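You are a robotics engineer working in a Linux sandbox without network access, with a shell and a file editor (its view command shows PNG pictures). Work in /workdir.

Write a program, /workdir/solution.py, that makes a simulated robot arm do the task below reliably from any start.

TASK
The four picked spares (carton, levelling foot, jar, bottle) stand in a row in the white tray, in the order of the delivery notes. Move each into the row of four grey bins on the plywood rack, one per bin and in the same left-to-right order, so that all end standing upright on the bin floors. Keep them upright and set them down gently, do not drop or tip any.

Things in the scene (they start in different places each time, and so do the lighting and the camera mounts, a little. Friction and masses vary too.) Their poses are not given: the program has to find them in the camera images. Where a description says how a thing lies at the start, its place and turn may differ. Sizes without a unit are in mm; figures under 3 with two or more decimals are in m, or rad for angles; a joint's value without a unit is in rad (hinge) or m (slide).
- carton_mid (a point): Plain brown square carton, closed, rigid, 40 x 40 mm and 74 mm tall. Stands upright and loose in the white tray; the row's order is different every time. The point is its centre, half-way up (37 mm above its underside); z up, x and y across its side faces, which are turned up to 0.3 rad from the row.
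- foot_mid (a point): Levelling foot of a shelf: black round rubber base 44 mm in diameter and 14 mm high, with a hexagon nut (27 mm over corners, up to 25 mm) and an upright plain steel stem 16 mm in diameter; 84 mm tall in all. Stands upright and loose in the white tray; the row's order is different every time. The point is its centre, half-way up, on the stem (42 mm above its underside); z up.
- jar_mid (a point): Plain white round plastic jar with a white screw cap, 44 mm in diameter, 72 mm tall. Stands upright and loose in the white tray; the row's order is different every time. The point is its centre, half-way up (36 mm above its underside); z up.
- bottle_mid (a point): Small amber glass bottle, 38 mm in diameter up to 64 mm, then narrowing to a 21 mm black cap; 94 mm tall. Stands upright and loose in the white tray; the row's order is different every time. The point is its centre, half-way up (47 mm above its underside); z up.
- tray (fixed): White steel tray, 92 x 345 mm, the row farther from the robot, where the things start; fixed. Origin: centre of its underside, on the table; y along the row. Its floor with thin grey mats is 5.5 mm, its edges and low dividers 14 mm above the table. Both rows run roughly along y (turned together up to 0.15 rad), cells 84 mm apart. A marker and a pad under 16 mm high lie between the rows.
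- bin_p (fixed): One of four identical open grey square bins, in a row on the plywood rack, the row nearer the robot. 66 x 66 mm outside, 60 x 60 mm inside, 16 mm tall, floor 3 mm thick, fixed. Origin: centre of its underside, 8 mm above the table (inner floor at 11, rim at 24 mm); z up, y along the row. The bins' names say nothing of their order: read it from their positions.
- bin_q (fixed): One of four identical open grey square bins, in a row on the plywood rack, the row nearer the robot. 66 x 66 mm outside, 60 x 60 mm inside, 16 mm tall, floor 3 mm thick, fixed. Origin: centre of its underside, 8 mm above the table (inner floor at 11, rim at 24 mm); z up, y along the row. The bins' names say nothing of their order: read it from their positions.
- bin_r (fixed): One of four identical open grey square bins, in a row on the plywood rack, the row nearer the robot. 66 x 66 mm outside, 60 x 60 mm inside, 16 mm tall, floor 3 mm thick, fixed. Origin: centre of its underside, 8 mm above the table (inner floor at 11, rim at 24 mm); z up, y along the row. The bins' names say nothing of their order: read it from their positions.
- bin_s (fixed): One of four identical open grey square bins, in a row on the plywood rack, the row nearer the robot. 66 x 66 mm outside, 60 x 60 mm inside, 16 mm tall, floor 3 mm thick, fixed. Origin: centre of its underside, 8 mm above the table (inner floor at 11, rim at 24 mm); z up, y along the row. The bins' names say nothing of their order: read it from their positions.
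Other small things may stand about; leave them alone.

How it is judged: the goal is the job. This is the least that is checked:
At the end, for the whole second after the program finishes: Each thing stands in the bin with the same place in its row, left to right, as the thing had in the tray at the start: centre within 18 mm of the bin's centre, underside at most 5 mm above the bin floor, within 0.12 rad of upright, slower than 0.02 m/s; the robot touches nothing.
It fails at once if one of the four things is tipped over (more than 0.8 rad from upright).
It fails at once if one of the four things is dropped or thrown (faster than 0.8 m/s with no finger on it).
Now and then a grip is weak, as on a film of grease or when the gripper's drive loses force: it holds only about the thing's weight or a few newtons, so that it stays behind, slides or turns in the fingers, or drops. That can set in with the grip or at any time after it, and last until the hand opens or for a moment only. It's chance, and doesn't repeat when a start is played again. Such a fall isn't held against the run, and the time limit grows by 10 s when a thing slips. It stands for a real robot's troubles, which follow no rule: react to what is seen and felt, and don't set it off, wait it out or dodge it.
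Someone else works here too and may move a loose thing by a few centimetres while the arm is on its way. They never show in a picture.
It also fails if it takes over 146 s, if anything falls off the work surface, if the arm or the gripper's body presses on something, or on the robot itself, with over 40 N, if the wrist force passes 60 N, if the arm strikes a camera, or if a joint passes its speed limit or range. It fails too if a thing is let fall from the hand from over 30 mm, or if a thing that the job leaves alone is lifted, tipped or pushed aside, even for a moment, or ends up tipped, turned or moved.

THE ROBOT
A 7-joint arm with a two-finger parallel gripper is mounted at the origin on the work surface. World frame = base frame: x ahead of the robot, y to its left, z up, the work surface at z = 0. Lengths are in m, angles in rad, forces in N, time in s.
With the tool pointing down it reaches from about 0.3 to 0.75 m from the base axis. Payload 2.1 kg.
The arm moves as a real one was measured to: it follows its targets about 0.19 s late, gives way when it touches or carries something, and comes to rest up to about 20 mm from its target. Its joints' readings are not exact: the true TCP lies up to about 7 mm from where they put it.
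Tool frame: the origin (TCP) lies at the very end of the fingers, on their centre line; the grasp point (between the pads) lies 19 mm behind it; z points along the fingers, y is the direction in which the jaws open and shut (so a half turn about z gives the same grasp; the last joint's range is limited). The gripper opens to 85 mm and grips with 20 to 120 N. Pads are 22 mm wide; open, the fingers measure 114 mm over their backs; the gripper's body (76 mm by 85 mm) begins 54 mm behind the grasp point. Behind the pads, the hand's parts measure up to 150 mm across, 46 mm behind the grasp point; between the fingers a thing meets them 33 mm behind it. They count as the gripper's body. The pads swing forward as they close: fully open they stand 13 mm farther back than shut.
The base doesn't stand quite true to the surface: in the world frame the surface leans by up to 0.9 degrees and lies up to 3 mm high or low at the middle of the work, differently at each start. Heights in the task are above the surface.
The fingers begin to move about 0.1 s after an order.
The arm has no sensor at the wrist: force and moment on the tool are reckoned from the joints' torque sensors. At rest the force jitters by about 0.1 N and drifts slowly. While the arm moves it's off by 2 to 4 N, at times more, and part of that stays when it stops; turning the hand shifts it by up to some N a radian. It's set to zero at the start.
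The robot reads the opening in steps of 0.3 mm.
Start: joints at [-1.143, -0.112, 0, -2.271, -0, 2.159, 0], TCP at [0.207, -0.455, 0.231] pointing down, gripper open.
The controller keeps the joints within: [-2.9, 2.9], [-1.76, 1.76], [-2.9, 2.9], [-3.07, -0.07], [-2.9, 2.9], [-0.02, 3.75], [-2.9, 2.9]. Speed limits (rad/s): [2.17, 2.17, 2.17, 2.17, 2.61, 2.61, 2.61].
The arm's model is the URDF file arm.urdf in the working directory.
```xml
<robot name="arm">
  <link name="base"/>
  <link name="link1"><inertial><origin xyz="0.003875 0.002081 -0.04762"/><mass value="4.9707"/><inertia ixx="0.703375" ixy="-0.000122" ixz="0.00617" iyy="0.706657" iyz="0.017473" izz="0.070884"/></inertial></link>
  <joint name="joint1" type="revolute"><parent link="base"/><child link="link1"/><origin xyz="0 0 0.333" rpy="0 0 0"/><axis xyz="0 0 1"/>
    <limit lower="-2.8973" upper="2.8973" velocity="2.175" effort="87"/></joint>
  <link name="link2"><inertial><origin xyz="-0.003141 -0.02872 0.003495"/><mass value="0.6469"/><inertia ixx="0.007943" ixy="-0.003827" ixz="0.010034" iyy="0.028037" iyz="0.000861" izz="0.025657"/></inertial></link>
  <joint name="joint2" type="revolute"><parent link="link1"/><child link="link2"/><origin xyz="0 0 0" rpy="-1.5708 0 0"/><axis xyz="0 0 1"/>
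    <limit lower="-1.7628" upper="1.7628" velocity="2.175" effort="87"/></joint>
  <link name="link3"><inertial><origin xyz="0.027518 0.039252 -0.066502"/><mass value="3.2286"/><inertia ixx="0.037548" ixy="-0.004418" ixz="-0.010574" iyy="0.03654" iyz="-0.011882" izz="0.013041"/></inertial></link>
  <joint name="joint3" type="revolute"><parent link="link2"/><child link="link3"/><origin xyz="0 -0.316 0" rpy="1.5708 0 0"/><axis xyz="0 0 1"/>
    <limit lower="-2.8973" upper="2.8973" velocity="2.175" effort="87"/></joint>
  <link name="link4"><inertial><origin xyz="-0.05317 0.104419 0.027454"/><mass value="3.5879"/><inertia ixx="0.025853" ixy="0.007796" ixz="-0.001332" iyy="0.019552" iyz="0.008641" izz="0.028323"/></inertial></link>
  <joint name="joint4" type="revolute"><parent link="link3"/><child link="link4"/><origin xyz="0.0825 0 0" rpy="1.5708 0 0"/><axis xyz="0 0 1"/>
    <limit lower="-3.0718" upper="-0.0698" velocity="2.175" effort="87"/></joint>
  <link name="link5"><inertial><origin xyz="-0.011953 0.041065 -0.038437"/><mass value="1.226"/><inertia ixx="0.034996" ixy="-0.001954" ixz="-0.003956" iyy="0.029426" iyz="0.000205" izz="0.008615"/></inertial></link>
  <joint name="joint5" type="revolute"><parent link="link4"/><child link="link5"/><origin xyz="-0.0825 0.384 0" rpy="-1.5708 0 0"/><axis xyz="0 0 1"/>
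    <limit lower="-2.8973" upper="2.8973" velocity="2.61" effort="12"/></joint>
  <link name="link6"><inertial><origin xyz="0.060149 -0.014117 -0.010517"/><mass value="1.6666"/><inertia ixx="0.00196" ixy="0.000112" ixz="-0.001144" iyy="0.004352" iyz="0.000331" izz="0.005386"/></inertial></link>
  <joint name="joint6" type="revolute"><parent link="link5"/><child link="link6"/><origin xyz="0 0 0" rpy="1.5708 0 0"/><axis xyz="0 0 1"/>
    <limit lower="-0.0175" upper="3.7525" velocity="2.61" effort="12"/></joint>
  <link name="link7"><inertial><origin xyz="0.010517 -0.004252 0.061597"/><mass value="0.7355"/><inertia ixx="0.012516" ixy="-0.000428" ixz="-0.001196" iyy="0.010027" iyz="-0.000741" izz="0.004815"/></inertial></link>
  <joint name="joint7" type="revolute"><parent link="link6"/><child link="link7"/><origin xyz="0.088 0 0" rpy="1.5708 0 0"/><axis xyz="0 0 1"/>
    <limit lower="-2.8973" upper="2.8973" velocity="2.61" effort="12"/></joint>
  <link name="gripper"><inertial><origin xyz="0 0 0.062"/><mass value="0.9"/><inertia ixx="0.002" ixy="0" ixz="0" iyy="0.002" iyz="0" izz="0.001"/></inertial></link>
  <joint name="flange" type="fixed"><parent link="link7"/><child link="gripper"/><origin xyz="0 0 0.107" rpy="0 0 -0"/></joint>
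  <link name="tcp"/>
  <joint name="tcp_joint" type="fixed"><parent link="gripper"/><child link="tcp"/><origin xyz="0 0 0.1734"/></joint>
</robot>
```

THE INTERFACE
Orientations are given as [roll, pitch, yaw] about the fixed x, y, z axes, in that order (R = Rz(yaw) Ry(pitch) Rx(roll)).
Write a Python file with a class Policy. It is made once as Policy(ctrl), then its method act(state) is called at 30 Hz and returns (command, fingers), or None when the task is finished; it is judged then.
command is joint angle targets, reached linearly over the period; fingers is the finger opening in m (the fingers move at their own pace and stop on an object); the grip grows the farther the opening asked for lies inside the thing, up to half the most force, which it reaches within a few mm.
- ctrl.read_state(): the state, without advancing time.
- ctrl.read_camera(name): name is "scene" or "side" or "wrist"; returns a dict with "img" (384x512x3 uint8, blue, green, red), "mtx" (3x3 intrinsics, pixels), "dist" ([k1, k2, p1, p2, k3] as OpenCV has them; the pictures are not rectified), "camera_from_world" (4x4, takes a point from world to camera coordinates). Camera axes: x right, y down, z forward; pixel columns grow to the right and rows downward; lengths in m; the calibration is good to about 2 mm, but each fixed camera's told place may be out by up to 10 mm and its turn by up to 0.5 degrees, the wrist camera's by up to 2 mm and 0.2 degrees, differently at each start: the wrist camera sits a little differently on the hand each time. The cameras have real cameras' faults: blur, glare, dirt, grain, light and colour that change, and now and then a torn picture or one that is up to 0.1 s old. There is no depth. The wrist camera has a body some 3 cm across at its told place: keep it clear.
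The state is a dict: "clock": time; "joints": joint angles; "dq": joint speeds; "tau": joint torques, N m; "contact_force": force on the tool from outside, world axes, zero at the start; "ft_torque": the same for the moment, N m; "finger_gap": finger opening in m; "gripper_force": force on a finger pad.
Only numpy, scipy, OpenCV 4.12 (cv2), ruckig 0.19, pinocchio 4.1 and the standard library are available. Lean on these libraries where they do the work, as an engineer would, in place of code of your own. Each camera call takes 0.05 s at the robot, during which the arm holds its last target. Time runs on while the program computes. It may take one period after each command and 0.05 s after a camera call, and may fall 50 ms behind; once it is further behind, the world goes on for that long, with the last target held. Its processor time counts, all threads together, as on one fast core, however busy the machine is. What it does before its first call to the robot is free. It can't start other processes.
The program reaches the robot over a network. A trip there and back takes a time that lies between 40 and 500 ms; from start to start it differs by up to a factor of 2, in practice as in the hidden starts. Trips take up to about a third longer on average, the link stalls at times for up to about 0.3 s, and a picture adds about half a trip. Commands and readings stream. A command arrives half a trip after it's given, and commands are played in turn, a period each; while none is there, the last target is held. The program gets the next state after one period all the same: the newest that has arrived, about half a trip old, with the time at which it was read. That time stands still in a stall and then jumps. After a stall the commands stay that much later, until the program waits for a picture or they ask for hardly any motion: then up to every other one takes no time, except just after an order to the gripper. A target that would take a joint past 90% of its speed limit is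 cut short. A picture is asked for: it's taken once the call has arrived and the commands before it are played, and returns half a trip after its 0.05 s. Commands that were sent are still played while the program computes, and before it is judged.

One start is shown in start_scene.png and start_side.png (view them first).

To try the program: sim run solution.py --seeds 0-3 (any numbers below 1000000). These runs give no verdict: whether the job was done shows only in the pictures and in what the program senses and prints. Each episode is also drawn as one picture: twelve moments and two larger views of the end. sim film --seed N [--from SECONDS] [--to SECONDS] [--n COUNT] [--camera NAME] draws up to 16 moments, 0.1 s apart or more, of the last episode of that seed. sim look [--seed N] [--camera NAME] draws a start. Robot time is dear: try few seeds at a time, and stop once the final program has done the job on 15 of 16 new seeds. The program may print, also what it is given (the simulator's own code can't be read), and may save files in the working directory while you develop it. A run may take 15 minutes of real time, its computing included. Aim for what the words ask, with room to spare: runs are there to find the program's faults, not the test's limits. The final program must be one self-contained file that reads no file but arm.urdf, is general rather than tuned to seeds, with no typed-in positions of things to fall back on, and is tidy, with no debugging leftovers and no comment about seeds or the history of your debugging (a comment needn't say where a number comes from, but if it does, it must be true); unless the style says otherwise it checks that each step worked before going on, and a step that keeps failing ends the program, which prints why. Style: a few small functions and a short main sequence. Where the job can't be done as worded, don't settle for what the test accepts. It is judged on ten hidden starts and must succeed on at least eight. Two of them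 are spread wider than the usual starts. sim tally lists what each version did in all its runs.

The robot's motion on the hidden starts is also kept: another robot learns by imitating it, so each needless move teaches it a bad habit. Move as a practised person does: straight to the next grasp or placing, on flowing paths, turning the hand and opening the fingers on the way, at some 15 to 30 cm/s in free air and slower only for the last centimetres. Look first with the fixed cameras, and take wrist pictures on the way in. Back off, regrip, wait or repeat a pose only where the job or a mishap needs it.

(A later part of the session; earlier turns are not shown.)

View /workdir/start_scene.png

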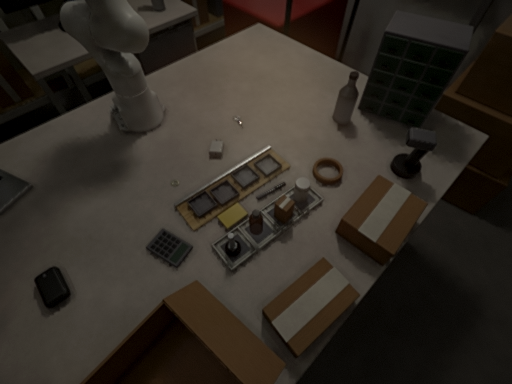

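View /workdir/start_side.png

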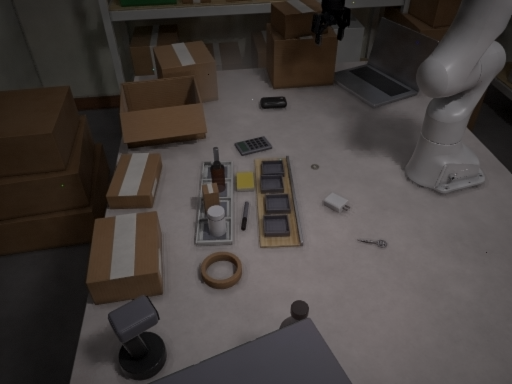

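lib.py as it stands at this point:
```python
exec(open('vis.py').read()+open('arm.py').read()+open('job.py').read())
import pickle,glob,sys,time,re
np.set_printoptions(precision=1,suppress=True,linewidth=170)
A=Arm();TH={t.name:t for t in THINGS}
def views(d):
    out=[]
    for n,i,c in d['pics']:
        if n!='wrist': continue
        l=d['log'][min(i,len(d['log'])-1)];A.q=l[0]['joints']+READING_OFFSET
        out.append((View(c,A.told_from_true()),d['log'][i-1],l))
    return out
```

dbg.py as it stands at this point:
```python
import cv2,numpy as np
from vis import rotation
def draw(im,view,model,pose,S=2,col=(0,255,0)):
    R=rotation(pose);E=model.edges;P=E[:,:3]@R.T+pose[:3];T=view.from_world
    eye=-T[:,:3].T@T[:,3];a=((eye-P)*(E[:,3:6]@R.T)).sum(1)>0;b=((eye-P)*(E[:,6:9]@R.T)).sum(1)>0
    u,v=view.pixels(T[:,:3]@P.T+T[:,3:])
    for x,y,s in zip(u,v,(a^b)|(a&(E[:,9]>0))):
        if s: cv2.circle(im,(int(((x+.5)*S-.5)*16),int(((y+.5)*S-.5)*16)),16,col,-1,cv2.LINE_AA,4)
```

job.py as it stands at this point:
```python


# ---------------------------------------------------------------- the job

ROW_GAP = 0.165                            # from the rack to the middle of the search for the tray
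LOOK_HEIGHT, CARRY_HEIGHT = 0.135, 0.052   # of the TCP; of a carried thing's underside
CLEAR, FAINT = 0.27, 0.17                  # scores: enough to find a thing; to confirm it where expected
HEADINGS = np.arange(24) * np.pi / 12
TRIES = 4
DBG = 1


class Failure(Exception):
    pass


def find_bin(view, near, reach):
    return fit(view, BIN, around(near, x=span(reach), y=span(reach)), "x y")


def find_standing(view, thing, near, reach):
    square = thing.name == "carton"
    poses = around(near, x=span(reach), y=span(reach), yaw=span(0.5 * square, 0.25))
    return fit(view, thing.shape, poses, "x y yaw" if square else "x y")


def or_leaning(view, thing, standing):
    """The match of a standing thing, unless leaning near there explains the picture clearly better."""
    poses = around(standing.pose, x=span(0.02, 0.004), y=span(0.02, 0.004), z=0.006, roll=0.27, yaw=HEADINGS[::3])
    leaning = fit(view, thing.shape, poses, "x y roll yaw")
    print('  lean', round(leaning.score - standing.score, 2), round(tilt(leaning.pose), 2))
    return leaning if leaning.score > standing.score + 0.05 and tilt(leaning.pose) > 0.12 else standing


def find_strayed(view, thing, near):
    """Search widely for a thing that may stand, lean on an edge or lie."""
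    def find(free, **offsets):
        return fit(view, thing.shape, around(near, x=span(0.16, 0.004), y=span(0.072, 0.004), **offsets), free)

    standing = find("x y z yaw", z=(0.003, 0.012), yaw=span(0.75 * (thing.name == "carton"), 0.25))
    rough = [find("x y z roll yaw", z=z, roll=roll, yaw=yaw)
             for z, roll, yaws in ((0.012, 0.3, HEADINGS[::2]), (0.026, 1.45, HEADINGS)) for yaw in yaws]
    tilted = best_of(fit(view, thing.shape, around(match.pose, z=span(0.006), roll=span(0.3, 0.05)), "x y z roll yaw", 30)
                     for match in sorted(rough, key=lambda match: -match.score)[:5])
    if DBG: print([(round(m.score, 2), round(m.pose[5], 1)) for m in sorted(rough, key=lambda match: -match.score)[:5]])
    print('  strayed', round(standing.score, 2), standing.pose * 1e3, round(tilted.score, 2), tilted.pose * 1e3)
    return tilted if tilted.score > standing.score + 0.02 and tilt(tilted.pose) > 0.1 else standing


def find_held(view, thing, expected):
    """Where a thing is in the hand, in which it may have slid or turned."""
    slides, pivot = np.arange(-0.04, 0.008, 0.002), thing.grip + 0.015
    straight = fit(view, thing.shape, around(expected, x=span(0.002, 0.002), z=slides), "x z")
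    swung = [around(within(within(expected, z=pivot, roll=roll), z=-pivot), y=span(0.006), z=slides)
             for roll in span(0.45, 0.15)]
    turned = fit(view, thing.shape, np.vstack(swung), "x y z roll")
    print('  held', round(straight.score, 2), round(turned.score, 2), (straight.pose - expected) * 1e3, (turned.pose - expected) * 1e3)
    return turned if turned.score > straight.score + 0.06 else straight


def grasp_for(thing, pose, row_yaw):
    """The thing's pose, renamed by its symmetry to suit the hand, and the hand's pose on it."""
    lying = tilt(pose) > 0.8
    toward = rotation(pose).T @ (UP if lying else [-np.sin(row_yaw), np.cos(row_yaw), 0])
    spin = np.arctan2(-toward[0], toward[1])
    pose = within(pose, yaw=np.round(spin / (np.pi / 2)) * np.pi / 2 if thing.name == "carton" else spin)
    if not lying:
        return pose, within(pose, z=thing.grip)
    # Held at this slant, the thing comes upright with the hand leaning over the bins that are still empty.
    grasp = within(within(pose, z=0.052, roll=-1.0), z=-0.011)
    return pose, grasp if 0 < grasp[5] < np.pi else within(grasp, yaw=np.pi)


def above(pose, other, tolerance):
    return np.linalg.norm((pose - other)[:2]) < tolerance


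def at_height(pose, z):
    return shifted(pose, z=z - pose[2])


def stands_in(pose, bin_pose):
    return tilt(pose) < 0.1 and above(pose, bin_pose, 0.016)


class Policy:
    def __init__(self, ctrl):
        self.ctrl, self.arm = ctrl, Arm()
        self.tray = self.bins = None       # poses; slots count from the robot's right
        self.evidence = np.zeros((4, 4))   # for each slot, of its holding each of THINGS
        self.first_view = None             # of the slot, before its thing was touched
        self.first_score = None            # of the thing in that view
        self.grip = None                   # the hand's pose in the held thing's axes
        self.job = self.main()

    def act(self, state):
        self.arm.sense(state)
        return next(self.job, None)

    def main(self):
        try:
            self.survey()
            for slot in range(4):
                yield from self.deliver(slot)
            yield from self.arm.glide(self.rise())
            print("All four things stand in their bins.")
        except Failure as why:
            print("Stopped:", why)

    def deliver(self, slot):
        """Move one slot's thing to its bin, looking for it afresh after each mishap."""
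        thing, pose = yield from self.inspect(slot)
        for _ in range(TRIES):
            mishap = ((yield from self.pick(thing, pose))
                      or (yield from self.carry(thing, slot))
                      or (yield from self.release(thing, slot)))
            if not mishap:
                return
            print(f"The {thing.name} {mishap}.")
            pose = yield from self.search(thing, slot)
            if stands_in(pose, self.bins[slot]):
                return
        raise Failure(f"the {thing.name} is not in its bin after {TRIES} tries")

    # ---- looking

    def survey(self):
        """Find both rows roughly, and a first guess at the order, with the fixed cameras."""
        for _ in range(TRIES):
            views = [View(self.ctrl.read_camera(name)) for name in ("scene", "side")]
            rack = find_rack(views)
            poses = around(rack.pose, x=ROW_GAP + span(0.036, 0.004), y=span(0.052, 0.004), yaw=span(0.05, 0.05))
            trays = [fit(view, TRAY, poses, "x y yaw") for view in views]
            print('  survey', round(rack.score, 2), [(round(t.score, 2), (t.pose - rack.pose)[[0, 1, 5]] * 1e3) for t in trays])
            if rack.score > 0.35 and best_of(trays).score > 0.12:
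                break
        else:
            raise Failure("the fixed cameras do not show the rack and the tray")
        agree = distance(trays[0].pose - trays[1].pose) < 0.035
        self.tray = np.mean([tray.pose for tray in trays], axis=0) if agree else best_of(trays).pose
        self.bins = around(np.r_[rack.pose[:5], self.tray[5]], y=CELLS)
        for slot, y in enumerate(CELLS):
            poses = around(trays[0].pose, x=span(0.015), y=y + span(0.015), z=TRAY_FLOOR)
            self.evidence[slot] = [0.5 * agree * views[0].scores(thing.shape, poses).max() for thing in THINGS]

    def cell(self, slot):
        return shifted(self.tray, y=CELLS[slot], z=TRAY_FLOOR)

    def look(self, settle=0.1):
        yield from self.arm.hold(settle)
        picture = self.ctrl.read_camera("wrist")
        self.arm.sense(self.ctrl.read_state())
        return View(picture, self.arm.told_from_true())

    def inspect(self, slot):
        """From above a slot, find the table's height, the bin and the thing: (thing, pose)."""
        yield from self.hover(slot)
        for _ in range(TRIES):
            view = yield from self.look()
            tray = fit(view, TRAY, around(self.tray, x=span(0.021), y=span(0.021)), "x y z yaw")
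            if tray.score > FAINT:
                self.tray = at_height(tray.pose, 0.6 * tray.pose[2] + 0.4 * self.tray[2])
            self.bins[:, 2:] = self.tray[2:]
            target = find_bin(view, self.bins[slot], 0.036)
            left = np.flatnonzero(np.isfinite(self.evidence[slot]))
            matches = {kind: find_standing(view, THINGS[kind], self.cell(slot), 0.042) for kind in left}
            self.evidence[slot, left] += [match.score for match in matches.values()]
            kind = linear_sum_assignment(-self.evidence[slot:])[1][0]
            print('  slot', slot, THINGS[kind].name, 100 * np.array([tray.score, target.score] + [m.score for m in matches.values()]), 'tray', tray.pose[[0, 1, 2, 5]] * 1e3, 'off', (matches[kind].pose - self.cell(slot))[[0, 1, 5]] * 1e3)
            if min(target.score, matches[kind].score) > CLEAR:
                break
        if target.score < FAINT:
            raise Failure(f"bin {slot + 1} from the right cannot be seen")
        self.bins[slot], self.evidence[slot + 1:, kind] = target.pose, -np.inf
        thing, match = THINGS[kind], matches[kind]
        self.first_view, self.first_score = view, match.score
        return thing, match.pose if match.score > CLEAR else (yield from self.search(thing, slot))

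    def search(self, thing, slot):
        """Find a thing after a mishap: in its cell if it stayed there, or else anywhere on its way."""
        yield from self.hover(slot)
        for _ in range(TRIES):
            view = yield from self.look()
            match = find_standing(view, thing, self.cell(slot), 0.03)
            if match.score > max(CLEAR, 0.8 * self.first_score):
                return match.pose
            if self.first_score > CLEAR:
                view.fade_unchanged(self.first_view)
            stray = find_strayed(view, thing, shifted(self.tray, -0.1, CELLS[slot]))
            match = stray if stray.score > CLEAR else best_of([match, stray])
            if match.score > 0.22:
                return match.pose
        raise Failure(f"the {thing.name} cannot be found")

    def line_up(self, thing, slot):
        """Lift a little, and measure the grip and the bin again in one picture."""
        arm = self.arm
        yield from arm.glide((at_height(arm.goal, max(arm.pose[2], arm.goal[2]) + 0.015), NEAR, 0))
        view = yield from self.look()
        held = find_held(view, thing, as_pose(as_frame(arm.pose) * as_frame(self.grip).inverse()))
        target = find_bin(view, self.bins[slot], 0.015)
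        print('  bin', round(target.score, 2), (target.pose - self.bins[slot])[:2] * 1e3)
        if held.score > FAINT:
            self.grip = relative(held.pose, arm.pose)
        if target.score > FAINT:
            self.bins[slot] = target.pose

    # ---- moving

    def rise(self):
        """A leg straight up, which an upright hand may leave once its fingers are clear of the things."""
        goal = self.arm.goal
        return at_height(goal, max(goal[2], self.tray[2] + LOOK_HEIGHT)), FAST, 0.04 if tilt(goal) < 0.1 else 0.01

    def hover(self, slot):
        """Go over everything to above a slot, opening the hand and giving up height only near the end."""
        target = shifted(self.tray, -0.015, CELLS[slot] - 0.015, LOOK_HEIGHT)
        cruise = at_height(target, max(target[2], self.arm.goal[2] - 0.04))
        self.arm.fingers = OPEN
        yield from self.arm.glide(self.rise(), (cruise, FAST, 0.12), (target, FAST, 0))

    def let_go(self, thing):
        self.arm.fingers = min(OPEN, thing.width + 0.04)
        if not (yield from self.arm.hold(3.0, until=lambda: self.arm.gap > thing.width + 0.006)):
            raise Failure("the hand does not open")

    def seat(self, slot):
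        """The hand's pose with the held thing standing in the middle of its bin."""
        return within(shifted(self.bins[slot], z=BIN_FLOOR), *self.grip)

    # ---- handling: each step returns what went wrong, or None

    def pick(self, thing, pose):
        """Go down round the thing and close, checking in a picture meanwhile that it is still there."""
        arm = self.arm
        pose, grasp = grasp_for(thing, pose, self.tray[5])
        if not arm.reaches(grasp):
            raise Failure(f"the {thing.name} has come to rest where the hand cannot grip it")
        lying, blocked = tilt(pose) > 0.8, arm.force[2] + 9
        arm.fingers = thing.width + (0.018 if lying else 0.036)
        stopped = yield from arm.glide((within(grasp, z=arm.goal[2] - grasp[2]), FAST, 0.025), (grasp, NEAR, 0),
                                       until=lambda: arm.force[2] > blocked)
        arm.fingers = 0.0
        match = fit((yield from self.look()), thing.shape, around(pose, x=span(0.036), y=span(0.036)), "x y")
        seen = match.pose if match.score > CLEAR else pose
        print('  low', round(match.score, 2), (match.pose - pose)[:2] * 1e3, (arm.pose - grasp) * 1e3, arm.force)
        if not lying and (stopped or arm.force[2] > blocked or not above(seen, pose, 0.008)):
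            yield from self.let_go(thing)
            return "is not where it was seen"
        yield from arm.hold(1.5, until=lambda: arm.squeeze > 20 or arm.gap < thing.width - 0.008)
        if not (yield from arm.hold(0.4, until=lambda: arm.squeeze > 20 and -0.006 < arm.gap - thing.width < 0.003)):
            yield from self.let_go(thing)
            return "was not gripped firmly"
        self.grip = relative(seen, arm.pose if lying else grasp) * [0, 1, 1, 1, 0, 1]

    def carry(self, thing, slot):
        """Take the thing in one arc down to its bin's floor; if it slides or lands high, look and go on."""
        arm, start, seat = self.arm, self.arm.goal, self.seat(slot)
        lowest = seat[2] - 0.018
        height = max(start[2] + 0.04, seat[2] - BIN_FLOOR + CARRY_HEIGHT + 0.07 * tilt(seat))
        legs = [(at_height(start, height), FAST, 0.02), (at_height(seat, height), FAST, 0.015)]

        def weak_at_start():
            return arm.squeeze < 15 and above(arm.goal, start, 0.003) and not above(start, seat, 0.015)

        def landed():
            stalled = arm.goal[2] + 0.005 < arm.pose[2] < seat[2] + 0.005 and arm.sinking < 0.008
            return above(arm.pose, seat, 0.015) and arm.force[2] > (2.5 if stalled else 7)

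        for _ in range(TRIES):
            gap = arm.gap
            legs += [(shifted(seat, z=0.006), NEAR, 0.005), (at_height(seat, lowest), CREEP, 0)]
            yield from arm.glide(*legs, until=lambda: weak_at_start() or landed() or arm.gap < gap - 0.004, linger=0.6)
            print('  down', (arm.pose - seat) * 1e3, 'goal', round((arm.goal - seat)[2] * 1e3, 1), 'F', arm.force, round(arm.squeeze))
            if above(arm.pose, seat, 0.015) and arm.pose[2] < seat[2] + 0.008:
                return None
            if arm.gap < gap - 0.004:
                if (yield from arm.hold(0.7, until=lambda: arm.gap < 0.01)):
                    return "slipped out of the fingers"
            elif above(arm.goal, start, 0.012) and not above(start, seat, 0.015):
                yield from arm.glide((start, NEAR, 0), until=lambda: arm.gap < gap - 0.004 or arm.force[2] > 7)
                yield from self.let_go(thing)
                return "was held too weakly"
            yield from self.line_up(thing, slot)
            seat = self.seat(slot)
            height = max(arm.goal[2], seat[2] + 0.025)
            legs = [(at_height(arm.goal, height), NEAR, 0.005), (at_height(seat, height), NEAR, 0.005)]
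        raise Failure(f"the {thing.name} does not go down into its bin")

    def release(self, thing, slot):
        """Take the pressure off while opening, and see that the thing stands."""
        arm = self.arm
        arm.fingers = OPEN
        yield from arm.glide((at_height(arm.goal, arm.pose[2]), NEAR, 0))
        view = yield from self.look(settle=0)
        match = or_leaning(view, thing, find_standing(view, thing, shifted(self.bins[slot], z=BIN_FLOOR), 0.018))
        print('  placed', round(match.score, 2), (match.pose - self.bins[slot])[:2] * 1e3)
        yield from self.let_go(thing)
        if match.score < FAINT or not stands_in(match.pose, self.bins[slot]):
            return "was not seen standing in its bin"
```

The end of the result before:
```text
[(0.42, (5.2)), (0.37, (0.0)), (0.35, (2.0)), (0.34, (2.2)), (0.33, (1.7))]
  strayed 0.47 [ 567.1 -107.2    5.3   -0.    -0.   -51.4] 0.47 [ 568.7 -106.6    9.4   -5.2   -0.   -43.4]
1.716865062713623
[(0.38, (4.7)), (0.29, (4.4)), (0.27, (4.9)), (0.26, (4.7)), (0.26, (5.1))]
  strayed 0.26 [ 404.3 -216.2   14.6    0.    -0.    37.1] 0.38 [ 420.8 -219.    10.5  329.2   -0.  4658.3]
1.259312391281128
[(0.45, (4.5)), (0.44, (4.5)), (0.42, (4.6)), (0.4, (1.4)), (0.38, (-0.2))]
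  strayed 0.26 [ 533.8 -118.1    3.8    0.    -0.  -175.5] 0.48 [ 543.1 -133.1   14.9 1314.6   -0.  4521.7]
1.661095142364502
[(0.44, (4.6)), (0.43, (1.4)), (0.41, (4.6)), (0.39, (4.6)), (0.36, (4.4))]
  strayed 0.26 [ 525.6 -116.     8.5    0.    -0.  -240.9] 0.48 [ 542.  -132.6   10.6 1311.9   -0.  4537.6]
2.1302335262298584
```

```bash
cd /workdir; python3 - <<'E'
def sub(a,b):
    global s
    assert a in s,a
    s=s.replace(a,b)
s=open('job.py').read()
a=s.index("    rough = [");b=s.index("    print('  strayed'")
s=s[:a]+'''    rough = [find("x y roll yaw", z=z, roll=roll, yaw=yaw)
             for z, roll, yaws in ((0.011, 0.3, HEADINGS[::2]), (0.025, 1.45, HEADINGS)) for yaw in yaws]
    nearby = dict(x=span(0.006), y=span(0.003), z=(-0.004, 0.002, 0.008), roll=span(0.36, 0.06))
    tilted = best_of(fit(view, thing.shape, around(match.pose, **nearby), "x y roll yaw", keep=30)
                     for match in sorted(rough, key=lambda match: -match.score)[:5])
'''+s[b:]
sub("DBG = 1\n","")
sub("within(grasp, z=arm.goal[2] - grasp[2]), FAST, 0.025), (grasp, NEAR, 0),\n                                       until","entry, FAST, 0.025), (grasp, NEAR, 0), until")
sub("        stopped = yield","        entry = within(grasp, z=(arm.goal[2] - grasp[2]) / np.cos(tilt(grasp)))\n        stopped = yield")
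sub('''        match = fit((yield from self.look()), thing.shape, around(pose, x=span(0.036), y=span(0.036)), "x y")
''','''        reach, free = (0.009, "x y z roll yaw") if lying else (0.036, "x y")
        match = fit((yield from self.look()), thing.shape, around(pose, x=span(reach), y=span(reach)), free)
''')
open('job.py','w').write(s)
E
cat > tamper.py <<'E'
def _tamper(s, st, r):
    if not hasattr(s, '_at'):
        g = np.random.default_rng(); s._at = g.uniform(.01, .10); s._k = g.integers(4); s._done = 0; print('drop at', s._k, s._at)
    if s._done == 0 and st['gripper_force'] > 20:
        p = relative(s.cell(s._k), s.arm.goal)
        if abs(p[1]) < .035 and p[0] < -s._at and p[2] > .06: s._done = 1; s._g = st['finger_gap']
    if 1 <= s._done < 6: s._done += 1; return r[0], s._g + .005
    return r
E
cat vis.py arm.py job.py devwrap.py tamper.py > devdrop.py; sim run devdrop.py --seeds 20-25 | cut -c1-150 | grep -v 'lean\|drawn\|printed'
```

```text
seed 20: stopped at 29.26 s: joint 6 passed its speed limit (29.26 s, 1.38 s of it while the program computed)
  peaks (forces smoothed over 0.04 s; joint_speed as a share of its limit): {'wrist_N': 45.98, 'joint_speed': 1.12}
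    log 17134997387
      survey 0.63 [(0.21, array([158.2,   4.3,  41.5])), (0.17, array([164.9,   5. ,  48.9]))]
    drop at 3 0.01881329495179497
      slot 0 foot [26.4 43.7 19.4 37.5 24.1 19.3] tray [626.5  32.9   2.    2.7] off [3.8 5.4 0. ]
      low 0.4 [ 0.7 -0.7] [-0.4 -1.   0.3 -2.5  0.1 -0.1] [ 2.   0.6 -0.1]
      down [ 0.5 -0.2 -1.6 -2.1 -2.8  0.3] goal -9.9 F [0.9 0.3 3.6] 59
      placed 0.27 [1.2 1.8]
      slot 1 carton [42.5 44.3 40.9 25.9 17.2] tray [626.3  33.5   1.1   1.6] off [  -0.8   -2.7 -242.4]
      low 0.38 [ 0.4 -0.9] [ 0.2 -0.2 -0.4 -2.8  0.6  0.2] [2.  0.1 0.8]
      down [ 1.5  0.1 -2.2 -1.6 -2.7  0.5] goal -9.9 F [-3.3  2.8 11.5] 62
      placed 0.34 [1.6 2.4]
      slot 2 bottle [45.7 35.4 25.2 46. ] tray [626.3  33.5   1.7   3.2] off [-5.8 -2.3  0. ]
      low 0.46 [0.4 0.7] [ 0.2  0.5 -0.4 -3.   1.1  1. ] [ 1.4 -0.1 -0.3]
      down [ 0.3  0.1 -1.7 -1.7 -0.6  1.5] goal -8.2 F [2.2 1.7 3.4] 60
      placed 0.42 [1.5 0.1]
      slot 3 jar [31.6 33.1 52.2] tray [625.8  34.7   2.8  -1.5] off [-2.4  1.4  0. ]
      low 0.38 [0.8 0.8] [-0.1  0.4 -0.4 -3.5  1.1  1. ] [ 2.3  0.4 -0.3]
      down [41.5  2.5 41.6 -2.8  0.8  1.8] goal 41.0 F [1.7 1.4 0.8] 0
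    The jar slipped out of the fingers.
      strayed 0.3 [625.6 168.   17.4   0.    0.  208.2] 0.43 [ 611.8  160.4   23.3 1365.4    0.  1569.5]
seed 21: ran (56.58 s, 4.8 s of it while the program computed)
  peaks (forces smoothed over 0.04 s; joint_speed as a share of its limit): {'wrist_N': 10.74, 'joint_speed': 0.57}
    log 17134810900
      survey 0.61 [(0.33, array([178.4, -22.6,  35.9])), (0.22, array([172.6, -12. ,  38.1]))]
    drop at 3 0.03653286359189782
      slot 0 bottle [23.9 52.  18.8 19.1 28.6 42.8] tray [ 682.1  -23.1    0.9 -127.6] off [ 2.9 -2.3  0. ]
      low 0.49 [0.3 0.2] [-0.1  0.2 -0.3 -2.   0.8  1.1] [ 1.9  0.2 -0.2]
      down [ 0.   0.   1.6 -1.8 -1.3  0.3] goal -6.6 F [ 1.8 -0.9  2.9] 61
      placed 0.51 [ 3.3 -2.4]
      slot 1 jar [39.6 52.5 18.8 17.1 54.4] tray [ 682.3  -22.7    1.2 -125.6] off [-0.2  6.2  0. ]
      low 0.41 [-0.1  0.3] [ 0.1 -0.8 -0.6 -2.7  0.7  0.1] [0.7 0.2 0.2]
      down [ 0.6  0.1  1.5 -1.7 -1.   1.6] goal -6.6 F [-0.1  0.4  3.2] 61
      placed 0.47 [2.7 0.2]
      slot 2 foot [39.7 52.6 17.5 39.2] tray [ 682.3  -22.1    0.6 -127. ] off [-5.7 -4.7  0. ]
      low 0.33 [-0.1  0.9] [ 0.2  0.7 -0.2 -3.1  1.1  1.5] [ 0.7  0.1 -0.1]
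      down [-0.  -0.   1.6 -2.1  1.   1.4] goal -6.6 F [ 2.5 -0.5  3. ] 59
      placed 0.28 [ 0.2 -3.4]
    The foot was not seen standing in its bin.
      strayed 0.44 [ 512.4   34.3    6.4    0.     0.  -176.4] 0.47 [ 512.1   33.7    7.7  -27.3    0.  5511.8]
      slot 3 carton [26.4 50.9 42.5] tray [ 682.5  -22.5    0.6 -122. ] off [  3.   -0.4 168.4]
      low 0.36 [-0.1 -0.6] [ 0.3 -0.1 -0.1 -4.2  0.4  1.6] [ 1.7  0.3 -0.4]
      down [36.3 -4.9 42.4 -3.  -0.4 37.9] goal 41.0 F [ 1.8 -0.3 -0.2] 0
    The carton slipped out of the fingers.
      strayed 0.23 [620.8 108.4   3.3   0.    0.  -53.3] 0.5 [ 629.8   95.4   21.7 1293.8    0.  4613. ]
      low 0.48 [-2.9  0.1] [ 1.4  0.1  0.4 -2.3 -1.1 -0.6] [ 1.2  1.2 -0.2]
      down [   56.5   -15.6   -20.2 -1256.8    -1.7 -1547. ] goal 9.1 F [ 1.   1.4 -1.5] 60
    The carton was held too weakly.
      strayed 0.21 [612.3  93.2  12.1   0.    0.  -32.8] 0.51 [ 631.3   98.4   21.7 1305.5    0.  4643.9]
      low 0.47 [-1.6 -0.9] [ 1.1  0.1  0.6 -2.3 -1.2 -0.8] [ 1.1  1.4 -0.5]
      down [   57.8   -15.4   -27.8 -1249.6    -2.3 -1521.4] goal -4.9 F [ 1.1  0.8 -1.7] 2
    The carton was held too weakly.
      strayed 0.21 [613.5 100.4   3.4   0.    0.  -29.9] 0.52 [ 633.2  100.8   21.7 1308.6    0.  4666.6]
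      low 0.48 [-2.5 -2.7] [ 1.2  0.1  0.6 -2.3 -1.1 -0.8] [ 2.1  1.3 -0.6]
      down [ 1.3  0.2  5.3 -4.9  0.1  0.8] goal -9.9 F [-2.6 -0.9  7.2] 60
      placed 0.5 [ 2.7 -5. ]
    All four things stand in their bins.
seed 22: ran (10.02 s, 1.18 s of it while the program computed)
  peaks (forces smoothed over 0.04 s; joint_speed as a share of its limit): {'wrist_N': 4.62, 'joint_speed': 0.47}
    log 17134712277
      survey 0.67 [(0.29, array([168.8,   8.8, -42.3])), (0.27, array([169.5,   9.5, -40.5]))]
    drop at 0 0.022578945249121442
      slot 0 bottle [27.7 51.5 19.1 21.4 24.4 48.9] tray [582.7  21.5  -2.4  42.8] off [-0.2  6.7  0. ]
      low 0.48 [0.5 0.1] [ 0.   0.7 -0.4 -1.5 -0.   0.7] [-0.5  1.1  0.4]
      down [70.2  4.8 42.3 -1.9 -1.2 -0.1] goal 35.3 F [-0.6 -0.8 -0.6] 0
    The bottle slipped out of the fingers.
      strayed 0.22 [ 505.9 -179.3    8.7    0.     0.   -90.9] 0.4 [ 520.9 -182.5   19.6 1498.5    0.  4421.9]
    Stopped: the bottle has come to rest where the hand cannot grip it
seed 23: ran (41.42 s, 2.78 s of it while the program computed)
  peaks (forces smoothed over 0.04 s; joint_speed as a share of its limit): {'wrist_N': 30.31, 'joint_speed': 0.62}
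    log 17135278080
      survey 0.64 [(0.33, array([162.6, -23.1, -37.4])), (0.28, array([168.1, -31. , -27.8]))]
    drop at 1 0.05580238681132206
      slot 0 carton [21.6 45.3 51.3 14.8 29.3 17.5] tray [ 618.3  -35.     4.9 -125. ] off [  6.   -3.5 158.8]
      low 0.42 [ 0.9 -1.3] [ 0.1  0.4 -0.1 -2.4 -0.5  1.1] [-0.2 -0.3  0.4]
      down [ 1.1 -0.4 -1.3 -2.1 -3.3  1.3] goal -8.2 F [-5.3 -2.6  8.3] 62
      placed 0.5 [ 1.6 -0.3]
      slot 1 jar [41.  41.2 17.  49.6 18.7] tray [ 617.8  -34.6    5.5 -121.5] off [8.1 3.9 0. ]
      low 0.41 [-1.  -0.1] [-0.2 -0.6 -0.5 -2.5  0.3  0.3] [-1.1 -1.5 -0.1]
      down [23.7 -2.  43.5 -2.1 -1.1  0.6] goal 41.0 F [-0.8 -0.4 -0.7] 0
    The jar slipped out of the fingers.
      strayed 0.27 [ 526.9  -17.5    7.     0.     0.  -123.1] 0.5 [ 527.7    0.6   25.5 1376.     0.  5733.5]
      low 0.36 [-1.1 -0.5] [-0.4  1.5 -0.2 -1.4 -6.3  2.7] [-10.3   3.   -0.5]
      down [ 1.   1.4  1.9 -5.6 -0.9  0.5] goal -3.2 F [-10.1   1.6   2.7] 61
      placed 0.7 [  1.2 -13.4]
    The jar was not seen standing in its bin.
      strayed 0.39 [ 447.2  -47.7   14.3    0.     0.  -390.3] 0.39 [ 589.6  -72.7   25.5 1303.4    0.  1465.9]
      slot 2 foot [43.1 43.4 41.9 21.7] tray [ 617.8  -34.2    4.6 -119.1] off [-6.1 -3.7  0. ]
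      low 0.36 [ 0.2 -1. ] [ 0.1  0.4 -0.2 -3.   0.9  1.4] [-1.5 -0.8 -1. ]
      down [ 0.8  0.2 -1.6 -1.3 -1.5  1.2] goal -9.1 F [-2.9 -1.6  2.6] 59
      placed 0.32 [1.5 1.2]
      slot 3 bottle [32.1 41.6 48. ] tray [ 616.9  -32.9    6.1 -127.3] off [-3.1  5.4  0. ]
      low 0.43 [-0.5  0.7] [ 0.1  0.6 -0.3 -3.8  1.3  0.8] [-1.7 -2.9 -1.7]
      down [ 0.5  0.3 -1.5 -1.8 -0.2  1.3] goal -7.4 F [-1.1 -2.1  3.1] 60
      placed 0.35 [ 0.9 -0.2]
    All four things stand in their bins.
seed 24: ran (26.17 s, 0.48 s of it while the program computed)
  peaks (forces smoothed over 0.04 s; joint_speed as a share of its limit): {'wrist_N': 33.52, 'joint_speed': 0.54}
    log 17155402283
      survey 0.64 [(0.3, array([161.6,   7.8,   1.9])), (0.29, array([166.7,  -0.3,   5.5]))]
    drop at 2 0.09462263051703325
      slot 0 bottle [23.7 43.6 19.5 17.1 25.8 52.2] tray [660.   30.6  -1.5  -2.3] off [6.3 3.  0. ]
      low 0.47 [ 0.3 -0.3] [ 0.   0.  -0.3 -2.5  0.2 -0.2] [-3.   0.6 -0.6]
      down [ 0.7 -0.1 -2.1 -2.2 -2.   0.3] goal -10.7 F [-1.3  0.5  2.8] 60
      placed 0.42 [-0.3  2. ]
      slot 1 carton [34.1 41.3 47.9 11.4 28.6] tray [659.8  31.3  -0.2  -2.1] off [  4.1  -7.2 -17.8]
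      low 0.37 [0.9 7.3] [ 0.   0.5 -0.3 -2.8  0.7  1.4] [-1.   0.5 -0.9]
      down [ 1.4 -0.  -2.1 -1.9 -3.2  0.6] goal -9.9 F [-3.   0.3  2.8] 60
      placed 0.42 [0.1 0.1]
      slot 2 foot [38.3 44.9 35.6 24.4] tray [659.8  31.6  -0.3  -2.7] off [ 4.8 -6.3  0. ]
      low 0.4 [-0.3 -0.7] [ 0.   0.4 -0.2 -3.   1.   1.6] [-1.9  0.3 -0.6]
      down [-2.8 -0.1 37.  -2.8  5.3  1.1] goal 7.9 F [-8.3  0.4 21.9] 60
      held 0.13 0.19 [ 1.6 -0.   5.8  0.   0.   0. ] [ 1.9  4.2  4.8 64.   0.   0. ]
      bin 0.28 [-0.2 -0.3]
      down [-1.7 -0.6 40.8 -5.9  6.8 -0.2] goal 8.3 F [-11.9  -0.1  24.2] 62
      held 0.19 0.22 [-0.1  0.   0.1  0.   0.   0. ] [  1.7   6.3  -5.6 164.1   0.    0. ]
      bin 0.38 [-0.1  0.5]
      down [-1.4 -0.8 40.9 -7.2  5.3  0.1] goal 8.0 F [-11.1   1.3  26.2] 62
      held 0.18 0.21 [-0.2  0.  -0.   0.   0.   0. ] [-0.2  6.9  0.9 86.8  0.   0. ]
      bin 0.37 [-0.1  0.1]
      down [-1.1 -0.4 41.1 -7.2  5.9  0. ] goal 8.4 F [-10.    0.6  24.8] 62
      held 0.18 0.22 [ 0.1  0.  -0.2  0.   0.   0. ] [  0.1   7.    1.  111.1   0.    0. ]
      bin 0.37 [0. 0.]
    Stopped: the foot does not go down into its bin
seed 25: ran (54.88 s, 4.82 s of it while the program computed)
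  peaks (forces smoothed over 0.04 s; joint_speed as a share of its limit): {'wrist_N': 25.8, 'joint_speed': 0.65}
    log 17181161921
      survey 0.58 [(0.31, array([172.9,  -9. ,  31.3])), (0.26, array([166.6,   4.9,  35.6]))]
    drop at 3 0.0283436689006122
      slot 0 bottle [24.4 49.5 18.  23.4 26.7 43.8] tray [601.6  -4.1   0.  -44.7] off [-4.7  4.5  0. ]
      low 0.42 [ 1.1 -0.7] [-0.1  0.7 -0.4 -1.8  0.1  0.6] [-2.3  0.5  1.4]
      down [-0.1  0.1  1.6 -1.7 -1.5  0.4] goal -5.7 F [-3.   0.5  3.6] 60
      placed 0.44 [ 2.4 -2.8]
      slot 1 carton [36.3 48.2 51.3 16.2 25.5] tray [601.4  -3.9  -0.3 -42. ] off [  3.1  -6.7 -46. ]
      low 0.45 [ 0.2 -0.5] [-0.3  0.5 -0.2 -2.   0.9  0.8] [-2.5  0.7  0.2]
      down [-0.3  0.2  1.6 -1.2 -0.3  0.4] goal -4.9 F [-1.9  0.1  3.6] 60
      placed 0.48 [-0.4 -0.8]
      slot 2 foot [41.7 47.  39.3 28.2] tray [601.6  -3.4  -1.3 -45.3] off [-7.3 -4.   0. ]
      low 0.39 [ 0.3 -1.4] [-0.1  0.6 -0.3 -2.2  1.   1.3] [-2.3  0.4  0. ]
      down [-0.6  0.   1.2 -1.6  2.2  1.4] goal -4.9 F [-1.9  0.2  2.8] 58
      placed 0.31 [ 2.  -0.5]
      slot 3 jar [30.3 48.6 58.8] tray [602.   -3.3  -0.8 -39.4] off [-0.7  5.1  0. ]
      low 0.41 [ 0.5 -0.2] [-0.1  0.6 -0.1 -2.6  0.9  1.3] [-2.1  0.2  3.4]
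      down [43.   1.6 42.6 -1.9  0.   1.7] goal 41.0 F [-3.3  0.9  2.8] 0
    The jar slipped out of the fingers.
      strayed 0.24 [540.1 167.2  12.5   0.    0.    7.2] 0.43 [ 547.1   66.2   26.2 1490.1    0.  4341. ]
      low 0.29 [11.1 -1.8] [ 18.9   3.2  29.4 -56.9 -12.2  20.1] [-0.6  1.5 20. ]
    The jar was not gripped firmly.
      strayed 0.26 [ 540.3  157.1   15.4    0.     0.  -321.3] 0.41 [ 554.9   60.3   26.2 1610.7    0.  4139.8]
      low 0.29 [ 8. -3.] [ 1.4  1.4  2.6 -5.3 -1.6  0.2] [-0.6  0.8  1.9]
      down [   75.8   -33.5   -45.8 -1664.5    -2.8 -2106.3] goal -23.9 F [-1.9  0.6  0.8] 13
    The jar was held too weakly.
      strayed 0.28 [ 524.4  100.4    0.5    0.     0.  -504.4] 0.39 [ 497.    95.9   20.2 1356.2    0.   985.5]
      low 0.44 [1.3 0.8] [ 0.2 -0.1 -0.2 -5.2  2.8  2.2] [-1.8  0.7 -0. ]
      down [-0.1  0.6  3.   1.4 -2.3 -0.8] goal -4.1 F [-2.   1.6  3. ] 60
      placed 0.17 [ 1.6 -3. ]
    The jar was not seen standing in its bin.
      strayed 0.43 [445.1 129.   12.5   0.    0.  -57.2] 0.47 [ 430.2  123.2    6.2  150.1    0.  1872. ]
    Stopped: the jar is not in its bin after 4 tries
6 run
```

```bash
cd /workdir; sim film --seed 20 --from 26.5 --to 29.3 --n 8 --camera side; cat > t5.py <<'E'
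import pickle,cv2,numpy as np,glob
R=[]
for f,I in(('17134810900',(8,9,-1)),('17135278080',(6,7,8)),('17155402283',(3,4,8)),('17181161921',(11,-2,-1))):
    d=pickle.load(open('data/run_%s.pkl'%f,'rb'));R.append(np.hstack([d['pics'][2:][i][2]['img'] for i in I]))
    print([t[7:] for t in d['txt'] if 'lean' in t])
    if f=='17134810900':
        g=[round(l[0]['gripper_force']) for l in d['log']]
        for i in range(1,len(g)):
            if g[i]>20 and max(g[i-5:i])<=20: print(g[i-1:i+14])
cv2.imwrite('v0.png',np.vstack(R))
E
python3 t5.py
```

View /workdir/v0.png

```text
picture: /workdir/pics/part_1_20.png
['-0.19 0.25', '-0.03 0.25', '0.06 0.33', '-0.06 0.18']
[9, 61, 61, 61, 61, 61, 61, 61, 61, 61, 61, 61, 61, 61, 61]
[0, 62, 61, 61, 61, 61, 61, 61, 61, 61, 61, 61, 61, 61, 61]
[0, 26, 58, 58, 58, 58, 58, 58, 58, 58, 58, 58, 58, 58, 58]
[0, 36, 60, 60, 60, 60, 60, 60, 60, 60, 60, 60, 60, 60, 60]
[0, 60, 60, 60, 60, 60, 62, 45, 20, 15, 14, 14, 14, 14, 60]
[14, 60, 60, 60, 60, 60, 60, 60, 60, 60, 60, 60, 60, 60, 60]
[0, 62, 60, 60, 60, 60, 61, 61, 19, 6, 3, 2, 2, 2, 2]
[0, 60, 60, 60, 60, 60, 60, 60, 60, 60, 60, 60, 60, 60, 60]
['-0.12 0.28', '0.1 0.35', '-0.02 0.3', '-0.08 0.16']
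['-0.13 0.2', '-0.03 0.26']
['-0.09 0.15', '-0.09 0.11', '-0.02 0.22', '0.1 0.09']
```

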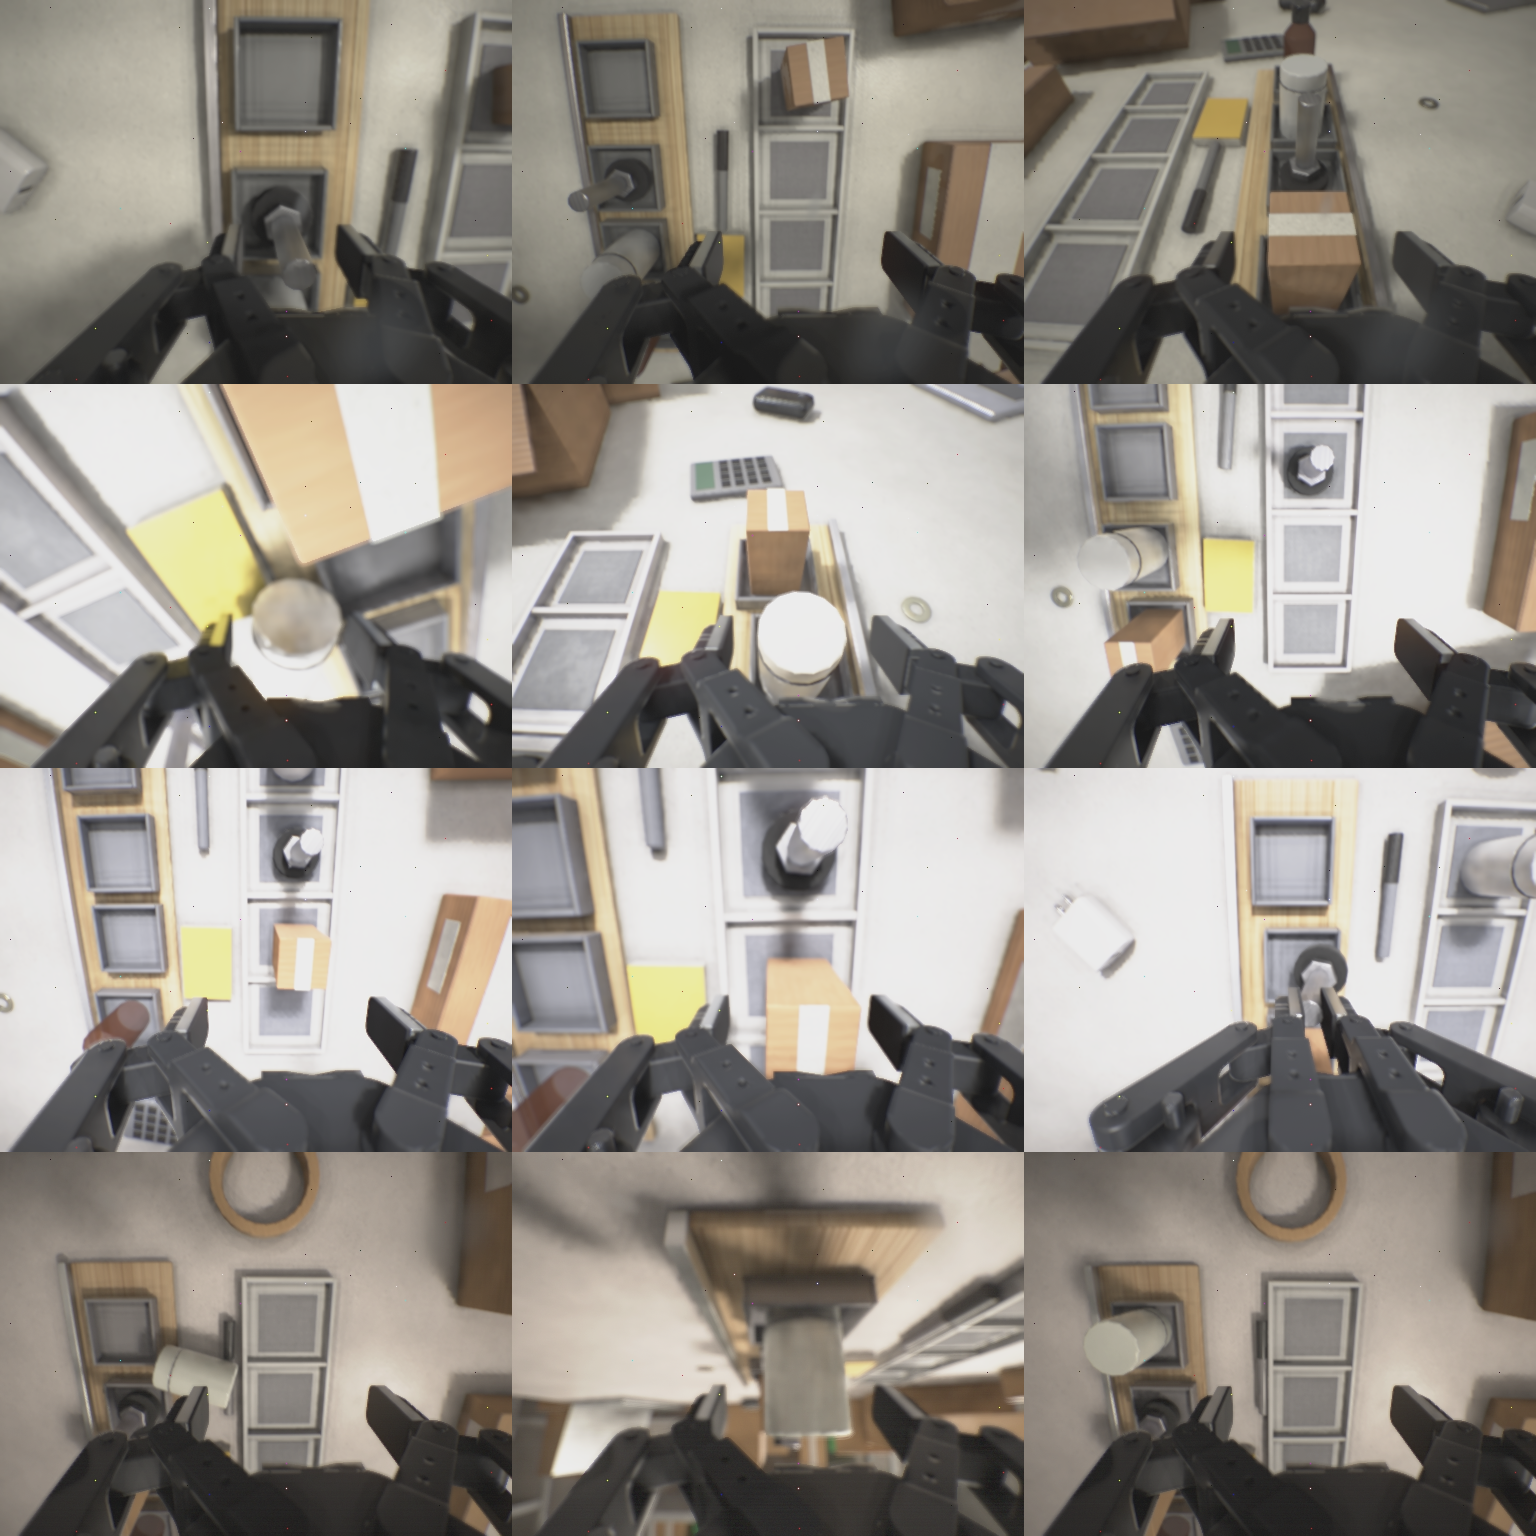

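View /workdir/pics/part_1_20.png

```bash
cd /workdir; cat > t6.py <<'E'
from lib import *
from dbg import draw
V=views(pickle.load(open('data/run_17155402283.pkl','rb')));R=[]
p=shifted(V[4][1][3],z=-.034)
for i in(3,4):
    v=V[i][0];P=around(p,y=span(.012,.001));print(v.scores(TH['carton'].shape,P)*100)
    m=find_standing(v,TH['carton'],p,.012);print(m.score,(m.pose-p)*1e3)
    im=cv2.resize(v.camera['img'],None,fx=3,fy=3);draw(im,v,TH['carton'].shape,m.pose,3);R.append(im[400:1000,600:1200])
V=views(pickle.load(open('data/run_17134810900.pkl','rb')));v=V[8][0];p=shifted(V[8][1][3],z=-.043-.0016);t=TH['foot']
m=find_standing(v,t,p,.018);l=or_leaning(v,t,m);im=cv2.resize(v.camera['img']*2,None,fx=3,fy=3);draw(im,v,t.shape,m.pose,3);draw(im,v,t.shape,l.pose,3,(0,0,255));R.append(im[400:1000,600:1200])
cv2.imwrite('v1.png',np.hstack(R))
E
python3 t6.py
```

View /workdir/v1.png

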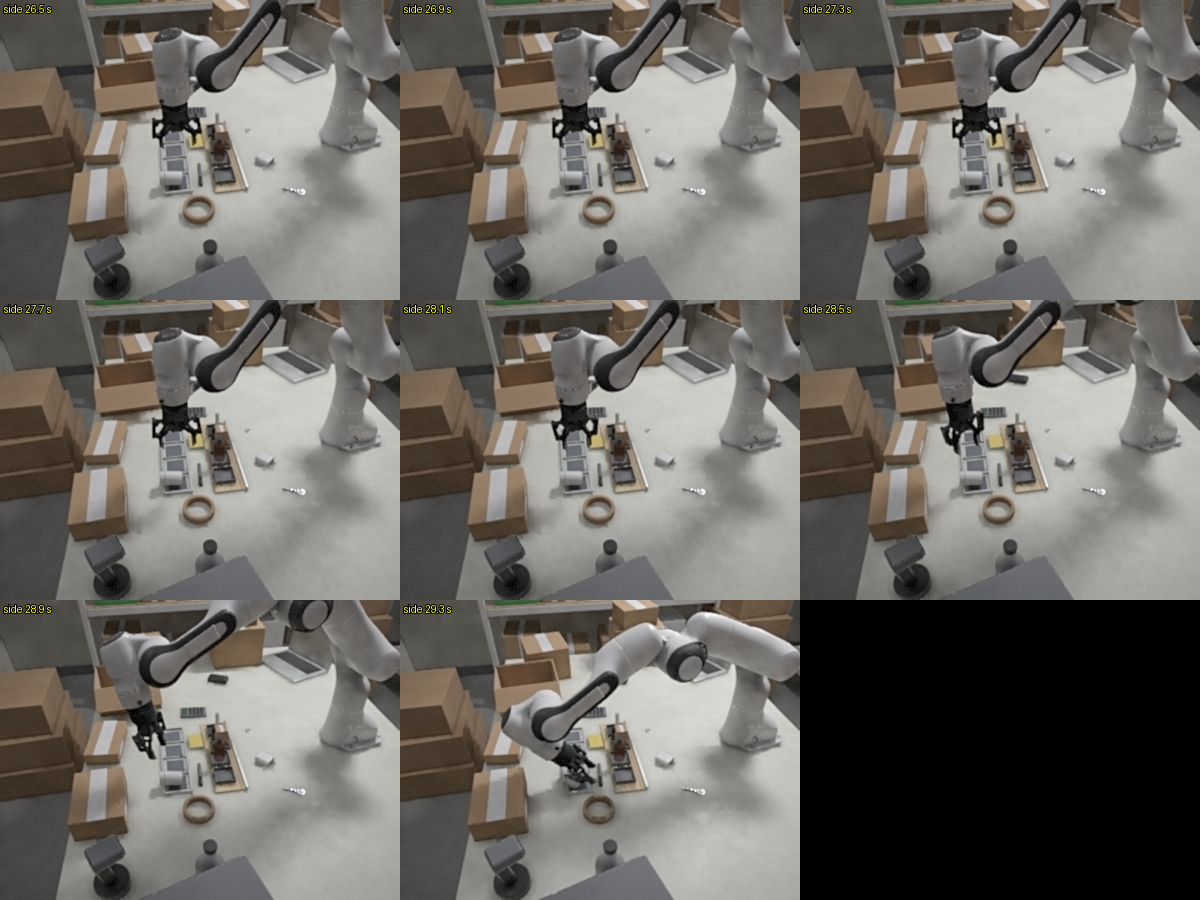

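```text
[24.1 25.4 25.7 25.2 26.2 28.  30.6 30.5 32.  37.3 42.2 46.2 47.9 46.6 40.9 33.8 32.6 32.1 31.2 31.4 29.4 26.8 26.6 25.2 23.6]
0.47908955812454224 [ 0.2  0.   0.   0.   0.  -0.3]
[19.3 17.3 16.4 17.6 19.7 20.3 21.9 22.9 24.9 23.8 24.1 28.1 33.5 31.2 27.4 26.7 24.2 20.2 27.3 31.6 31.2 28.4 22.7 19.5 18.9]
0.40705615282058716 [  0.7   7.4   0.    0.    0.  -23.8]
  lean 0.06 0.32
```

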